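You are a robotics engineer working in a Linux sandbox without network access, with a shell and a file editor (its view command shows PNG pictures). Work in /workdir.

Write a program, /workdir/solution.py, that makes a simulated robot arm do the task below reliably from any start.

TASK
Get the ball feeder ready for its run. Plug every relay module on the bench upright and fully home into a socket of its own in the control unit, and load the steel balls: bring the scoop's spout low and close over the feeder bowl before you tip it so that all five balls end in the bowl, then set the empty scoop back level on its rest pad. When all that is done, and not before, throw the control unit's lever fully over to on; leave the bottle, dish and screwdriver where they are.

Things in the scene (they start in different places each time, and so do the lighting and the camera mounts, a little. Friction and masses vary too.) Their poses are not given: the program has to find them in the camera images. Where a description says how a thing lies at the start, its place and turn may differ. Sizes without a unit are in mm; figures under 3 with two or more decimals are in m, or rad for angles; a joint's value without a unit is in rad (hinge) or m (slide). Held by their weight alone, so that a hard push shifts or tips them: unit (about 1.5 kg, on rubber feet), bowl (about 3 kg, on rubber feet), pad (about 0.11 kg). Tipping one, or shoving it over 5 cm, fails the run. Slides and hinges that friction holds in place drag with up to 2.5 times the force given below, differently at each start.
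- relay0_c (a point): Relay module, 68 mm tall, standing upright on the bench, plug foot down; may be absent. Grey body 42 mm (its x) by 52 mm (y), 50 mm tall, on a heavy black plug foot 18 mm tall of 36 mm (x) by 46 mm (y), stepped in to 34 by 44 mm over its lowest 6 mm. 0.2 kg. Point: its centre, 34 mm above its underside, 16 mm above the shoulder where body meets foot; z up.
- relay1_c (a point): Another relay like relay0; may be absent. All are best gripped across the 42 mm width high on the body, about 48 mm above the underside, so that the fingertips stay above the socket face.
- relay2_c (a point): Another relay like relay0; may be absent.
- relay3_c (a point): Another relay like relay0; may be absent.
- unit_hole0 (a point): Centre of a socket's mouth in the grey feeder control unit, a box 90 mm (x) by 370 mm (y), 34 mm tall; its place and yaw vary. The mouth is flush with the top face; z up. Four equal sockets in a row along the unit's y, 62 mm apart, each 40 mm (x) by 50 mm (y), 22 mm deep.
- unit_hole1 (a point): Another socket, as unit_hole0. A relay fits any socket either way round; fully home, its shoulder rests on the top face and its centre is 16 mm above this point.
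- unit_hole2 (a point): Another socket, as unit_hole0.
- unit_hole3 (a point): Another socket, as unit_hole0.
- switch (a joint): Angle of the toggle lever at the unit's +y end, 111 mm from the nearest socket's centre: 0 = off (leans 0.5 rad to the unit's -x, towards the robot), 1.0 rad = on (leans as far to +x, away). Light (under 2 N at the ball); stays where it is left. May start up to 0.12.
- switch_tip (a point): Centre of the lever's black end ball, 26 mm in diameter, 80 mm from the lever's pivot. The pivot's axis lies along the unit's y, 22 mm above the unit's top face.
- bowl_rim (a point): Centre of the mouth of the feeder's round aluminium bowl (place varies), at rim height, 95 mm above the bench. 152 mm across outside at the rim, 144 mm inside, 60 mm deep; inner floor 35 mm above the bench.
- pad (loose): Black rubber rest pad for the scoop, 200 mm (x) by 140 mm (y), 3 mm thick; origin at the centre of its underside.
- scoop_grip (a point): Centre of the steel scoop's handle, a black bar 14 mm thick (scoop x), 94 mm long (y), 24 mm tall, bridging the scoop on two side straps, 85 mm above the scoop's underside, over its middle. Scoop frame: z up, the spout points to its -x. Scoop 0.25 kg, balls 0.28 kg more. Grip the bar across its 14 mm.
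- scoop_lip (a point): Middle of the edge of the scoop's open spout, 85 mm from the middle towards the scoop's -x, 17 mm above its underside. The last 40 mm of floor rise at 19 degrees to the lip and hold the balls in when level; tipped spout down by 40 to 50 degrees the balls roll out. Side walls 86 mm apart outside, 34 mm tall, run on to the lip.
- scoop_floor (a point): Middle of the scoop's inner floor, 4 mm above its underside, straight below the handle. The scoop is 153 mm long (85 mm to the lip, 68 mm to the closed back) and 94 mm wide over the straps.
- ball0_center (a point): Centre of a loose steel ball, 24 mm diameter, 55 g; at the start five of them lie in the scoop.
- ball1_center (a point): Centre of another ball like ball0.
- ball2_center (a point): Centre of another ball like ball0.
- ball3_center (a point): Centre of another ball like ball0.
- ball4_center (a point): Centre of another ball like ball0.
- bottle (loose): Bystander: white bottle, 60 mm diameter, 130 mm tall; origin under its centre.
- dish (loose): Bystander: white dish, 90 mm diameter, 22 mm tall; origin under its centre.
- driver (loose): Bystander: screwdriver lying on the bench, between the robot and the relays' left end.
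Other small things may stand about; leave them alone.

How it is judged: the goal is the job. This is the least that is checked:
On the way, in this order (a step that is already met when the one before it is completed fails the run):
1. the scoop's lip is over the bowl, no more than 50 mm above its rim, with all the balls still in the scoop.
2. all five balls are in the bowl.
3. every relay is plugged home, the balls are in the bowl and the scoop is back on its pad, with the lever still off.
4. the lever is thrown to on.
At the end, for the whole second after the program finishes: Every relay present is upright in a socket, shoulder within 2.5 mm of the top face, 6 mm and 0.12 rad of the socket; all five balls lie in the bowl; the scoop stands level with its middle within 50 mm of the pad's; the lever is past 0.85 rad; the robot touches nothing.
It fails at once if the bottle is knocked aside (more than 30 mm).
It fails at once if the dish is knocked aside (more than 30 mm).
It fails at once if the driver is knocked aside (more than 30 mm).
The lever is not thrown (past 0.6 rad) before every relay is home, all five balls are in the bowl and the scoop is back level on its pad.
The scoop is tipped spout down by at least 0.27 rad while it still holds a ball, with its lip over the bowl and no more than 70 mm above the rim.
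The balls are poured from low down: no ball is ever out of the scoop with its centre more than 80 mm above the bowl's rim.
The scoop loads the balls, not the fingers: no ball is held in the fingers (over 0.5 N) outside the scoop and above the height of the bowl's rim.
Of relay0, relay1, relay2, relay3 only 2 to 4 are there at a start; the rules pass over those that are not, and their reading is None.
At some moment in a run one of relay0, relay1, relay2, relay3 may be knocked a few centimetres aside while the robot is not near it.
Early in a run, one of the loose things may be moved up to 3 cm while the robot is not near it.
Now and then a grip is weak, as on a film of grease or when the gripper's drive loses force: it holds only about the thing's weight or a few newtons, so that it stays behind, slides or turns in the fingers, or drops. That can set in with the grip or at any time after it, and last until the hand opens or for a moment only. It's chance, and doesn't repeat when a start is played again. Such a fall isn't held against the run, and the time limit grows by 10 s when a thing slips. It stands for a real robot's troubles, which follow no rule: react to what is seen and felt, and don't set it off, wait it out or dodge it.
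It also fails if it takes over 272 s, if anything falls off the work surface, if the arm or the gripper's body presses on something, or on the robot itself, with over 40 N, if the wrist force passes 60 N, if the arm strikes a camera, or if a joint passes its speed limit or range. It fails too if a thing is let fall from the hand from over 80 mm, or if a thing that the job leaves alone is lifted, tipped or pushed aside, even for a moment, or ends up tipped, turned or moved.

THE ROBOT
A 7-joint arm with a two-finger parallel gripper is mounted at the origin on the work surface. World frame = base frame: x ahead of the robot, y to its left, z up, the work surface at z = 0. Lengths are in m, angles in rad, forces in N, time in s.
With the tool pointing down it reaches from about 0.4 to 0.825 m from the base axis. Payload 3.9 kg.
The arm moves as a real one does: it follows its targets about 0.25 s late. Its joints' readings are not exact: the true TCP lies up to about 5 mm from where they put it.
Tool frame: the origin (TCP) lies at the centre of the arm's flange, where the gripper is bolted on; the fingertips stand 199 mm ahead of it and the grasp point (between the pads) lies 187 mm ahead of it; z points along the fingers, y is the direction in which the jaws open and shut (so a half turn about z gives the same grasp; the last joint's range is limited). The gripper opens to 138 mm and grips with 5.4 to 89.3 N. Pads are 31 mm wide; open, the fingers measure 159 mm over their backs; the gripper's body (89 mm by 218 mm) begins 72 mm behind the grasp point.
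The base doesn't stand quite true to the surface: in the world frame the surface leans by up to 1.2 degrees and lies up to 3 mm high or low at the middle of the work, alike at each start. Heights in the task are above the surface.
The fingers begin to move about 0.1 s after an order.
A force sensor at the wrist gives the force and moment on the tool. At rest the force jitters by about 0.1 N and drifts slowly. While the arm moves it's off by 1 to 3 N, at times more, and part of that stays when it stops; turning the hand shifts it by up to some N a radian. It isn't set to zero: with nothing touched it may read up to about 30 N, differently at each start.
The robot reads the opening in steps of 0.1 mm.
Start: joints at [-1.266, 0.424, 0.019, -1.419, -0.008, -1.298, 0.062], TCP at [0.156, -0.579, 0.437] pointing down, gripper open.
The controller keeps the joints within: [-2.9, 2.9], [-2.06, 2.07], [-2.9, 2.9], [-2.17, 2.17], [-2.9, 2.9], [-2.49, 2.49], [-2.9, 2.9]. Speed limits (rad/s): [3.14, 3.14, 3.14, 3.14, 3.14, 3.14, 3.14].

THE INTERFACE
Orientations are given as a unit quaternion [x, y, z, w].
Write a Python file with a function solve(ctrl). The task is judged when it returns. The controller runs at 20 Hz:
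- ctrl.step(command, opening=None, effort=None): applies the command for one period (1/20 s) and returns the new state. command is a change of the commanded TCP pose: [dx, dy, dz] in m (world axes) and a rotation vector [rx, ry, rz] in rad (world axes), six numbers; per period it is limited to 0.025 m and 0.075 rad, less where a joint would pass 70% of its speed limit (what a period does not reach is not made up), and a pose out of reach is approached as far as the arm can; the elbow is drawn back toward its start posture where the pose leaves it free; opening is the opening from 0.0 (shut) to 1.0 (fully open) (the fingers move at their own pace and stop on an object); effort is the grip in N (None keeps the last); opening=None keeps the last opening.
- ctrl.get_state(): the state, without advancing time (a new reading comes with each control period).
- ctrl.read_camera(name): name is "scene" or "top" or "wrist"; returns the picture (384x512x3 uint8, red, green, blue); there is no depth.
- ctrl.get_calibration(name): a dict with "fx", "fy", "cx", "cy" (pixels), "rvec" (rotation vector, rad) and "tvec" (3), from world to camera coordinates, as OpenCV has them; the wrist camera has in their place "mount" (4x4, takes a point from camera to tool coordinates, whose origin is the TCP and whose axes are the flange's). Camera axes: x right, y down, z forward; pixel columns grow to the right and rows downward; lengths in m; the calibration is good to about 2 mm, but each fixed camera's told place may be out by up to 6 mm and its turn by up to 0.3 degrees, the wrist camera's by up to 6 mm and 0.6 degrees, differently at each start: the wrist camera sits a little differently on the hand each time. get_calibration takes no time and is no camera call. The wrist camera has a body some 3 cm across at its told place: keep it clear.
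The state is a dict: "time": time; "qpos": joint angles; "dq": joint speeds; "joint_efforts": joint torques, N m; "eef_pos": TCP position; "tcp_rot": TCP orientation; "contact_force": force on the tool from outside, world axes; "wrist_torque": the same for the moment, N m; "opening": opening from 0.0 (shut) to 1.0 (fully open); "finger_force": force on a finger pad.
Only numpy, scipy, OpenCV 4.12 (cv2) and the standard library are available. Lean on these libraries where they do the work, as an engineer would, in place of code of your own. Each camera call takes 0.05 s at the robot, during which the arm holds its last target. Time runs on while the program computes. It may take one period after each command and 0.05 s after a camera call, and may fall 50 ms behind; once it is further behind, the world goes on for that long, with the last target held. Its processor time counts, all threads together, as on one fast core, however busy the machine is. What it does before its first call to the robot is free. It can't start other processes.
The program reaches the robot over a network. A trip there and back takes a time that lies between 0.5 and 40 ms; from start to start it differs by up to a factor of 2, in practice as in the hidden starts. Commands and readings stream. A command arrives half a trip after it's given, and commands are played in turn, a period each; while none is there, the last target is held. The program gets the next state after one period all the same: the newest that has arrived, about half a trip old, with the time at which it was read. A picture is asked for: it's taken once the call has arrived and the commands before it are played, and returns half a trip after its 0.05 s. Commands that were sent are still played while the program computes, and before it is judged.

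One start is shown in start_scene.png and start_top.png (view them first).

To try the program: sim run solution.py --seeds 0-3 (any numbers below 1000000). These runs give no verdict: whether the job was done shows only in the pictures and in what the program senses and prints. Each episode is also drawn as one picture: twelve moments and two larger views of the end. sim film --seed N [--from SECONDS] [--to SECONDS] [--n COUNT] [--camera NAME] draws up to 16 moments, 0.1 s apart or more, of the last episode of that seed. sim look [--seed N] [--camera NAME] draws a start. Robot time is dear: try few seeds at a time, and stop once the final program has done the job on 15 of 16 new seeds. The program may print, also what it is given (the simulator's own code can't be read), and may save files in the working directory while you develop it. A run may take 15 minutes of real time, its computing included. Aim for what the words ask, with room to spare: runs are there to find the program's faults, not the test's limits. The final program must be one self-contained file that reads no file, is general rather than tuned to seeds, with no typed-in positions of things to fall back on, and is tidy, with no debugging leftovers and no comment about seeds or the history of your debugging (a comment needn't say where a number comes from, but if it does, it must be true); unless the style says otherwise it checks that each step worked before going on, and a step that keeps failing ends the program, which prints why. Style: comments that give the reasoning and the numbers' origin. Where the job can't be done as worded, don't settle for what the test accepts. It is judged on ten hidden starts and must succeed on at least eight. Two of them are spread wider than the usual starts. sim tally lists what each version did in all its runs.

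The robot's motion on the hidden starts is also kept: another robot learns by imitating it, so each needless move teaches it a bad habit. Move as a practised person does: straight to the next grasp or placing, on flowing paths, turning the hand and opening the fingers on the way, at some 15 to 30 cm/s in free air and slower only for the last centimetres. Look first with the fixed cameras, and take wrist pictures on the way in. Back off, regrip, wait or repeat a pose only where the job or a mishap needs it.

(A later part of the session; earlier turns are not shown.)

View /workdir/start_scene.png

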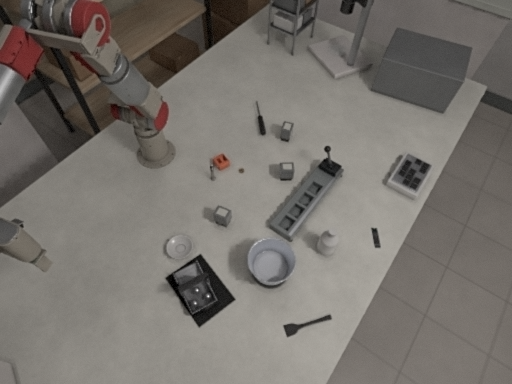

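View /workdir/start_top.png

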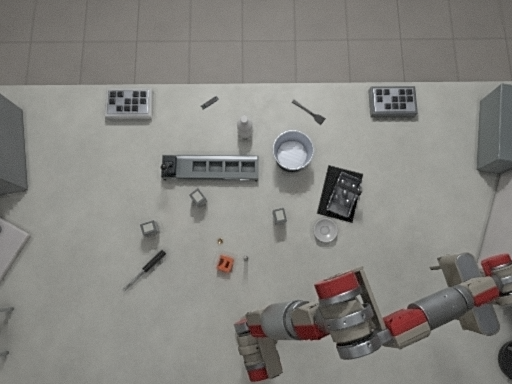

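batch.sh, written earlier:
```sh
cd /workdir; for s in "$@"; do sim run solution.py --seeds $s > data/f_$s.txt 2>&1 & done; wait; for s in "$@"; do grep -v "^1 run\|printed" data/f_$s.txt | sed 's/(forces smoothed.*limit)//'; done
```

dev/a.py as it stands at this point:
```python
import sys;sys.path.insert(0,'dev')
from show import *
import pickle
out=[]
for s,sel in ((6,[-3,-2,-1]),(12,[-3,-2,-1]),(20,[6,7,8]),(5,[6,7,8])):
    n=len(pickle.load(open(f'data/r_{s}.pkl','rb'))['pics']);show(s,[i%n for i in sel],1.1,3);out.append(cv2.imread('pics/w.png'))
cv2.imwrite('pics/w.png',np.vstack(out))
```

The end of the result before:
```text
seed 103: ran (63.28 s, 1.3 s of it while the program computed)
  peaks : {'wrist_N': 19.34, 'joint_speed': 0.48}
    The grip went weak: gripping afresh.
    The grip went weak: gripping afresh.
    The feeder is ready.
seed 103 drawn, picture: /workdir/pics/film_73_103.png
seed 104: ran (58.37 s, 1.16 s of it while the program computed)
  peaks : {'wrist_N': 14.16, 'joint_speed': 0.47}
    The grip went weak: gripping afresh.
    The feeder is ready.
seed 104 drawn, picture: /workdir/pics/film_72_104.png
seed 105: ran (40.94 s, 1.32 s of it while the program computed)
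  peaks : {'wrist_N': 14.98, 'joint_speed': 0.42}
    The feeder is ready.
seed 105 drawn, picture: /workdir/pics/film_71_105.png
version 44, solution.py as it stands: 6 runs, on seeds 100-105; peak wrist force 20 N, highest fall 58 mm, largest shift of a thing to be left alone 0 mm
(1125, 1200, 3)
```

```bash
cd /workdir; bash dev/batch.sh 106 107 108; bash dev/batch.sh 109 110; sim tally | tail -1
```

```text
seed 106: ran (58.63 s, 1.23 s of it while the program computed)
  peaks : {'wrist_N': 11.59, 'joint_speed': 0.4}
    The feeder is ready.
seed 106 drawn, picture: /workdir/pics/film_75_106.png
seed 107: ran (60.28 s, 1.29 s of it while the program computed)
  peaks : {'wrist_N': 10.67, 'joint_speed': 0.43}
    The feeder is ready.
seed 107 drawn, picture: /workdir/pics/film_74_107.png
seed 108: ran (47.13 s, 1.15 s of it while the program computed)
  peaks : {'wrist_N': 18.71, 'joint_speed': 0.4}
    The feeder is ready.
seed 108 drawn, picture: /workdir/pics/film_76_108.png
seed 109: ran (42.98 s, 1.2 s of it while the program computed)
  peaks : {'wrist_N': 12.51, 'joint_speed': 0.44}
    The grip went weak: gripping afresh.
    The feeder is ready.
seed 109 drawn, picture: /workdir/pics/film_78_109.png
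seed 110: ran (42.0 s, 1.26 s of it while the program computed)
  peaks : {'wrist_N': 12.71, 'joint_speed': 0.45}
    The feeder is ready.
seed 110 drawn, picture: /workdir/pics/film_77_110.png
version 44, solution.py as it stands: 11 runs, on seeds 100-110; peak wrist force 20 N, highest fall 73 mm, largest shift of a thing to be left alone 0 mm
```

```bash
cd /workdir; bash dev/batch.sh 111 112 113; bash dev/batch.sh 114 115; sim tally | tail -1
python3 - <<'E'
import cv2,glob,numpy as np
for name,seeds in(('a',range(100,108)),('b',range(108,116))):
    T=[]
    for s in seeds:
        im=cv2.imread(glob.glob(f'pics/film_*_{s}.png')[0]);top=cv2.resize(im[745:1045,660:1080],None,fx=1.6,fy=1.6,interpolation=cv2.INTER_CUBIC);w=cv2.resize(im[740:1040,180:470],(290,480//2*1+60));w=np.vstack([w,np.zeros((180,290,3),'u1')])
        t=np.hstack([top,w]);cv2.putText(t,str(s),(700,400),0,1.2,(0,255,255),2);T.append(t)
    cv2.imwrite(f'pics/end_{name}.png',np.vstack([np.hstack(T[i:i+2]) for i in range(0,8,2)]))
E
```

View /workdir/pics/end_a.png

View /workdir/pics/end_b.png

```text
seed 111: ran (54.03 s, 1.11 s of it while the program computed)
  peaks : {'wrist_N': 11.8, 'joint_speed': 0.38}
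    The feeder is ready.
seed 111 drawn, picture: /workdir/pics/film_80_111.png
seed 112: ran (41.72 s, 1.21 s of it while the program computed)
  peaks : {'wrist_N': 14.98, 'joint_speed': 0.42}
    The feeder is ready.
seed 112 drawn, picture: /workdir/pics/film_79_112.png
seed 113: ran (58.21 s, 1.31 s of it while the program computed)
  peaks : {'wrist_N': 13.41, 'joint_speed': 0.51}
    The grip went weak: gripping afresh.
    The feeder is ready.
seed 113 drawn, picture: /workdir/pics/film_81_113.png
seed 114: ran (62.58 s, 4.53 s of it while the program computed)
  peaks : {'wrist_N': 17.32, 'joint_speed': 0.39}
    Plugging a relay: the relay is not where it was.
    The feeder is ready.
seed 114 drawn, picture: /workdir/pics/film_82_114.png
seed 115: ran (47.28 s, 1.16 s of it while the program computed)
  peaks : {'wrist_N': 17.66, 'joint_speed': 0.51}
    The grip went weak: gripping afresh.
    The feeder is ready.
seed 115 drawn, picture: /workdir/pics/film_83_115.png
version 44, solution.py as it stands: 16 runs, on seeds 100-115; peak wrist force 20 N, highest fall 79 mm, largest shift of a thing to be left alone 0 mm
```

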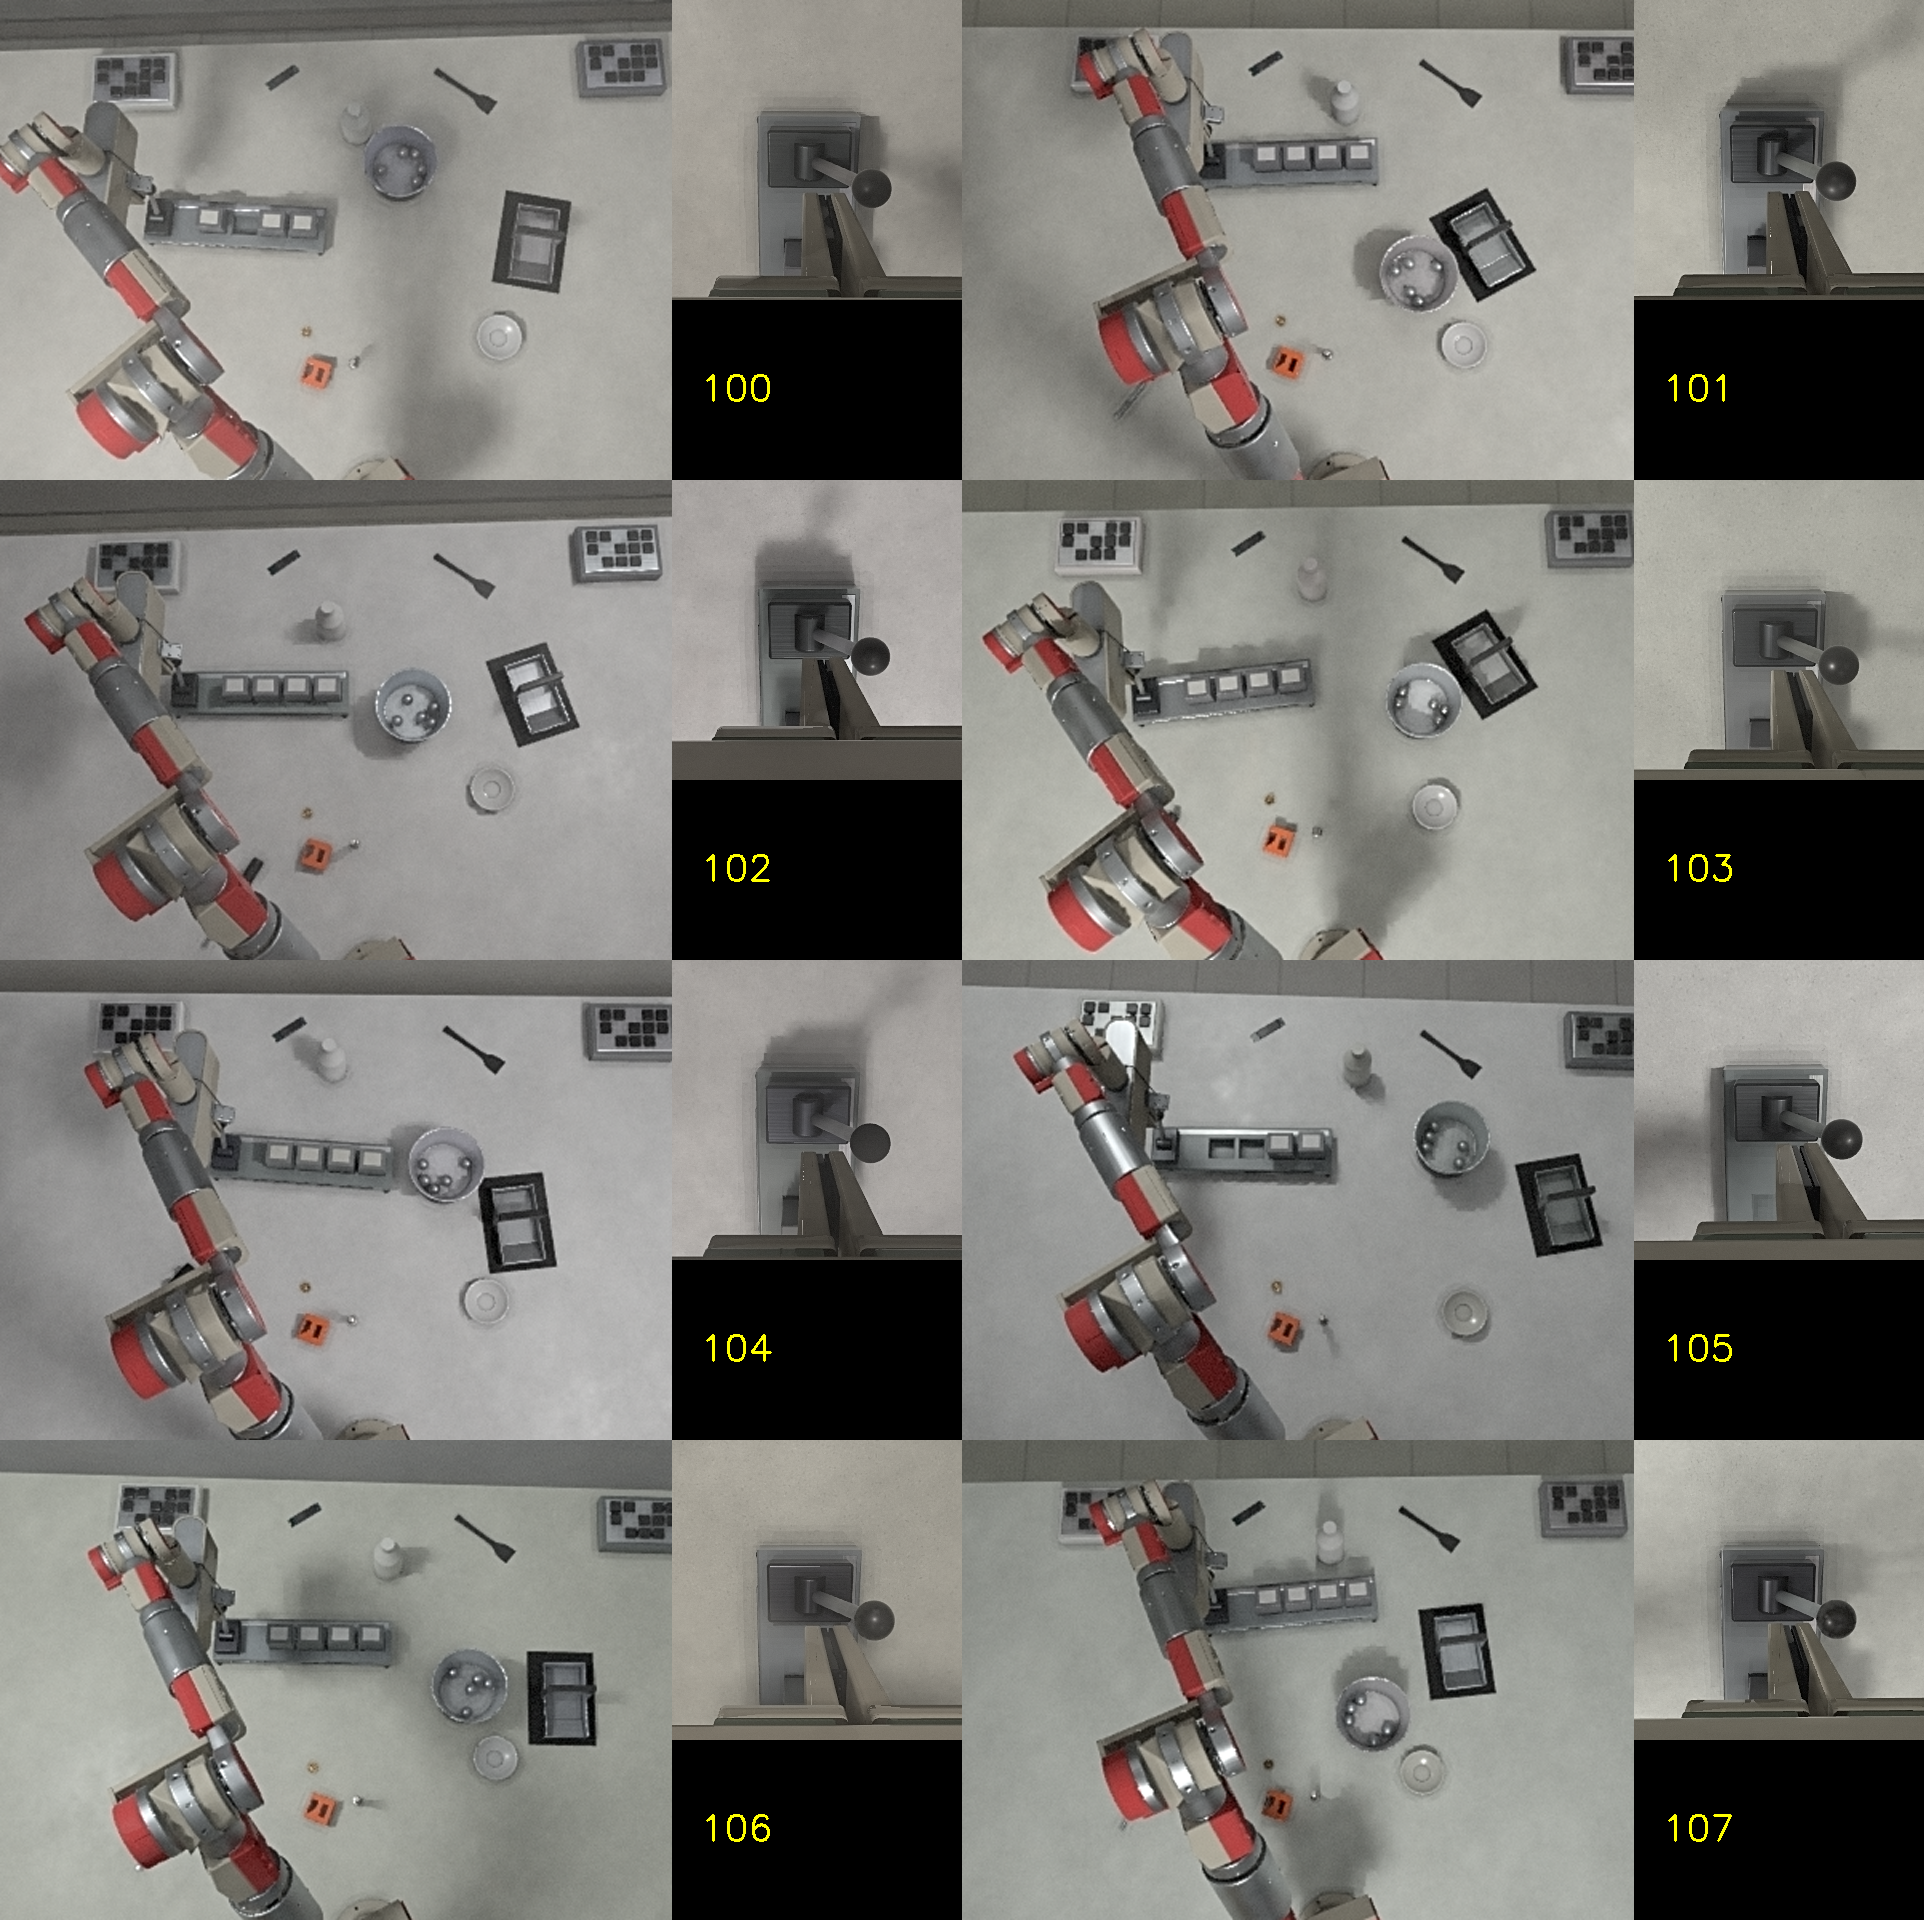

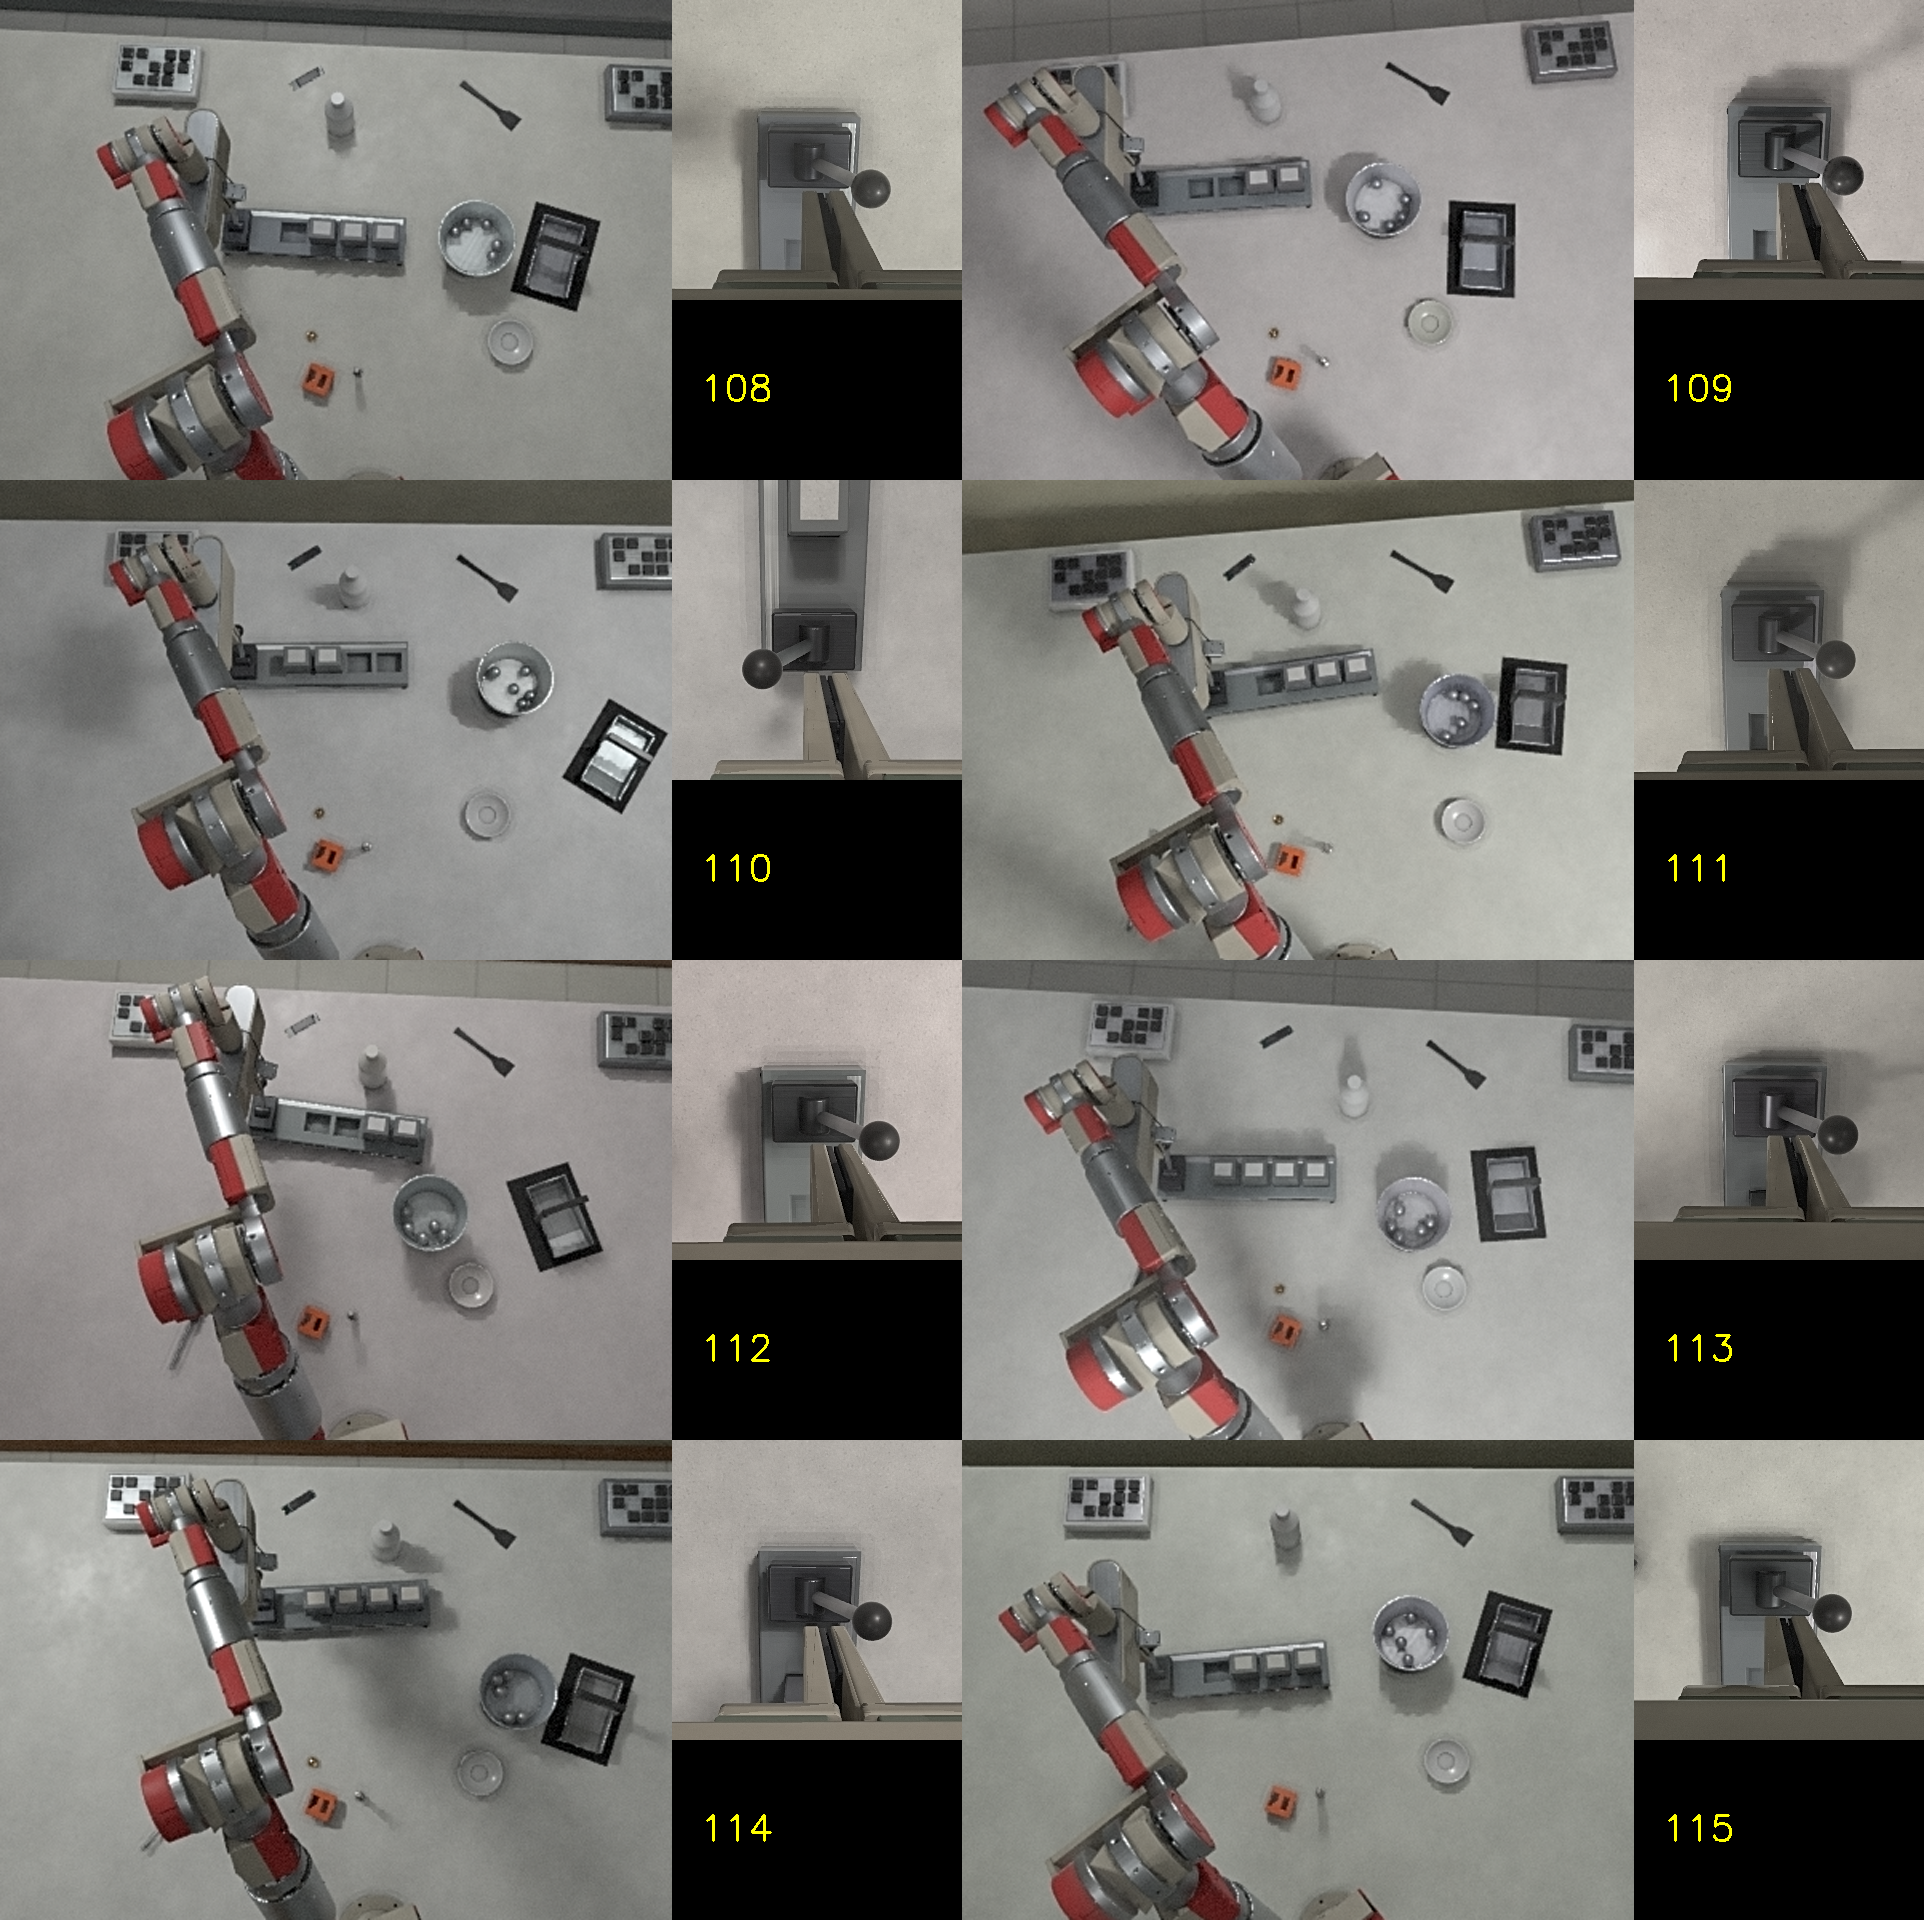

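```bash
cd /workdir; for s in 100 105 108 109 110 111 112 115; do sim look --seed $s --camera top; done > data/looks.txt 2>&1; python3 - <<'E'
import re,cv2,numpy as np
P=re.findall(r'/workdir/\S+png',open('data/looks.txt').read());T=[]
for p,s in zip(P,(100,105,108,109,110,111,112,115)):
    im=cv2.resize(cv2.imread(p),(512,384));cv2.putText(im,str(s),(10,50),0,1,(0,255,255),2);T.append(im)
cv2.imwrite('pics/w.png',np.vstack([np.hstack(T[:4]),np.hstack(T[4:])]))
E
sim tally | tail -1; grep -n "open(\|import \|print(" solution.py
```

View /workdir/pics/w.png

```text
version 44, solution.py as it stands: 16 runs, on seeds 100-115; peak wrist force 20 N, highest fall 79 mm, largest shift of a thing to be left alone 0 mm
10:from itertools import combinations, product
12:import cv2
13:import numpy as np
14:from scipy.optimize import least_squares, linear_sum_assignment
15:from scipy.spatial.transform import Rotation
753:                print(f"{name}: {mishap}.")
909:            print("The grip went weak: gripping afresh.")
1469:        print("The feeder is ready.")
1471:        print(f"Stopped: {failure}.")
```

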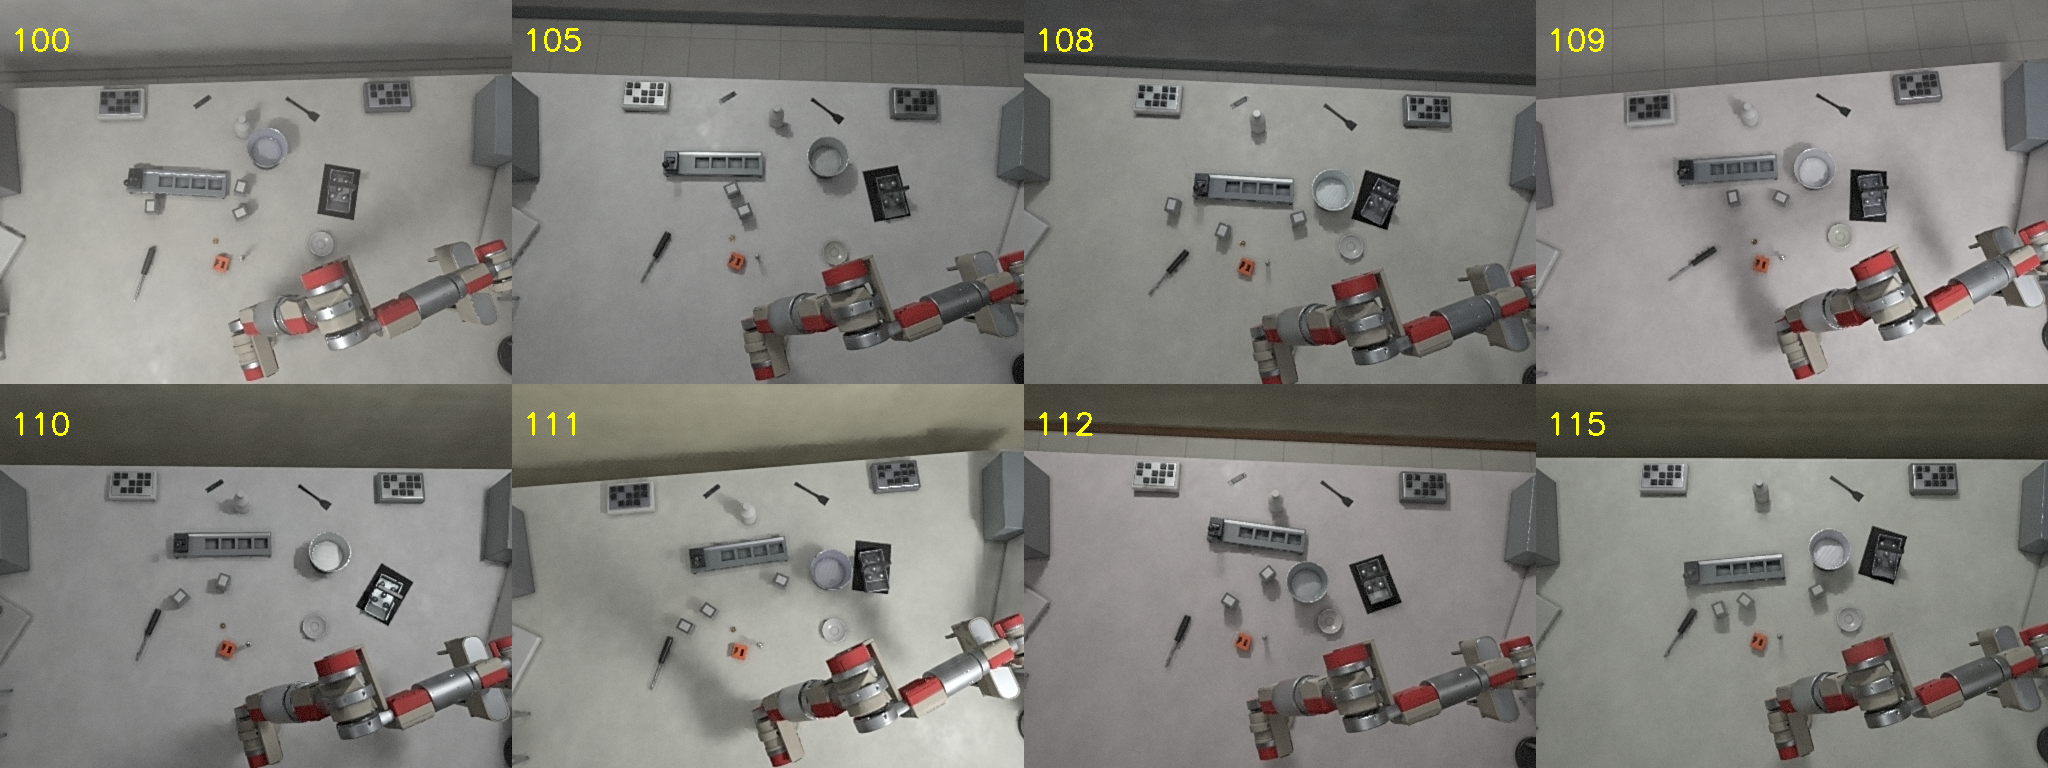

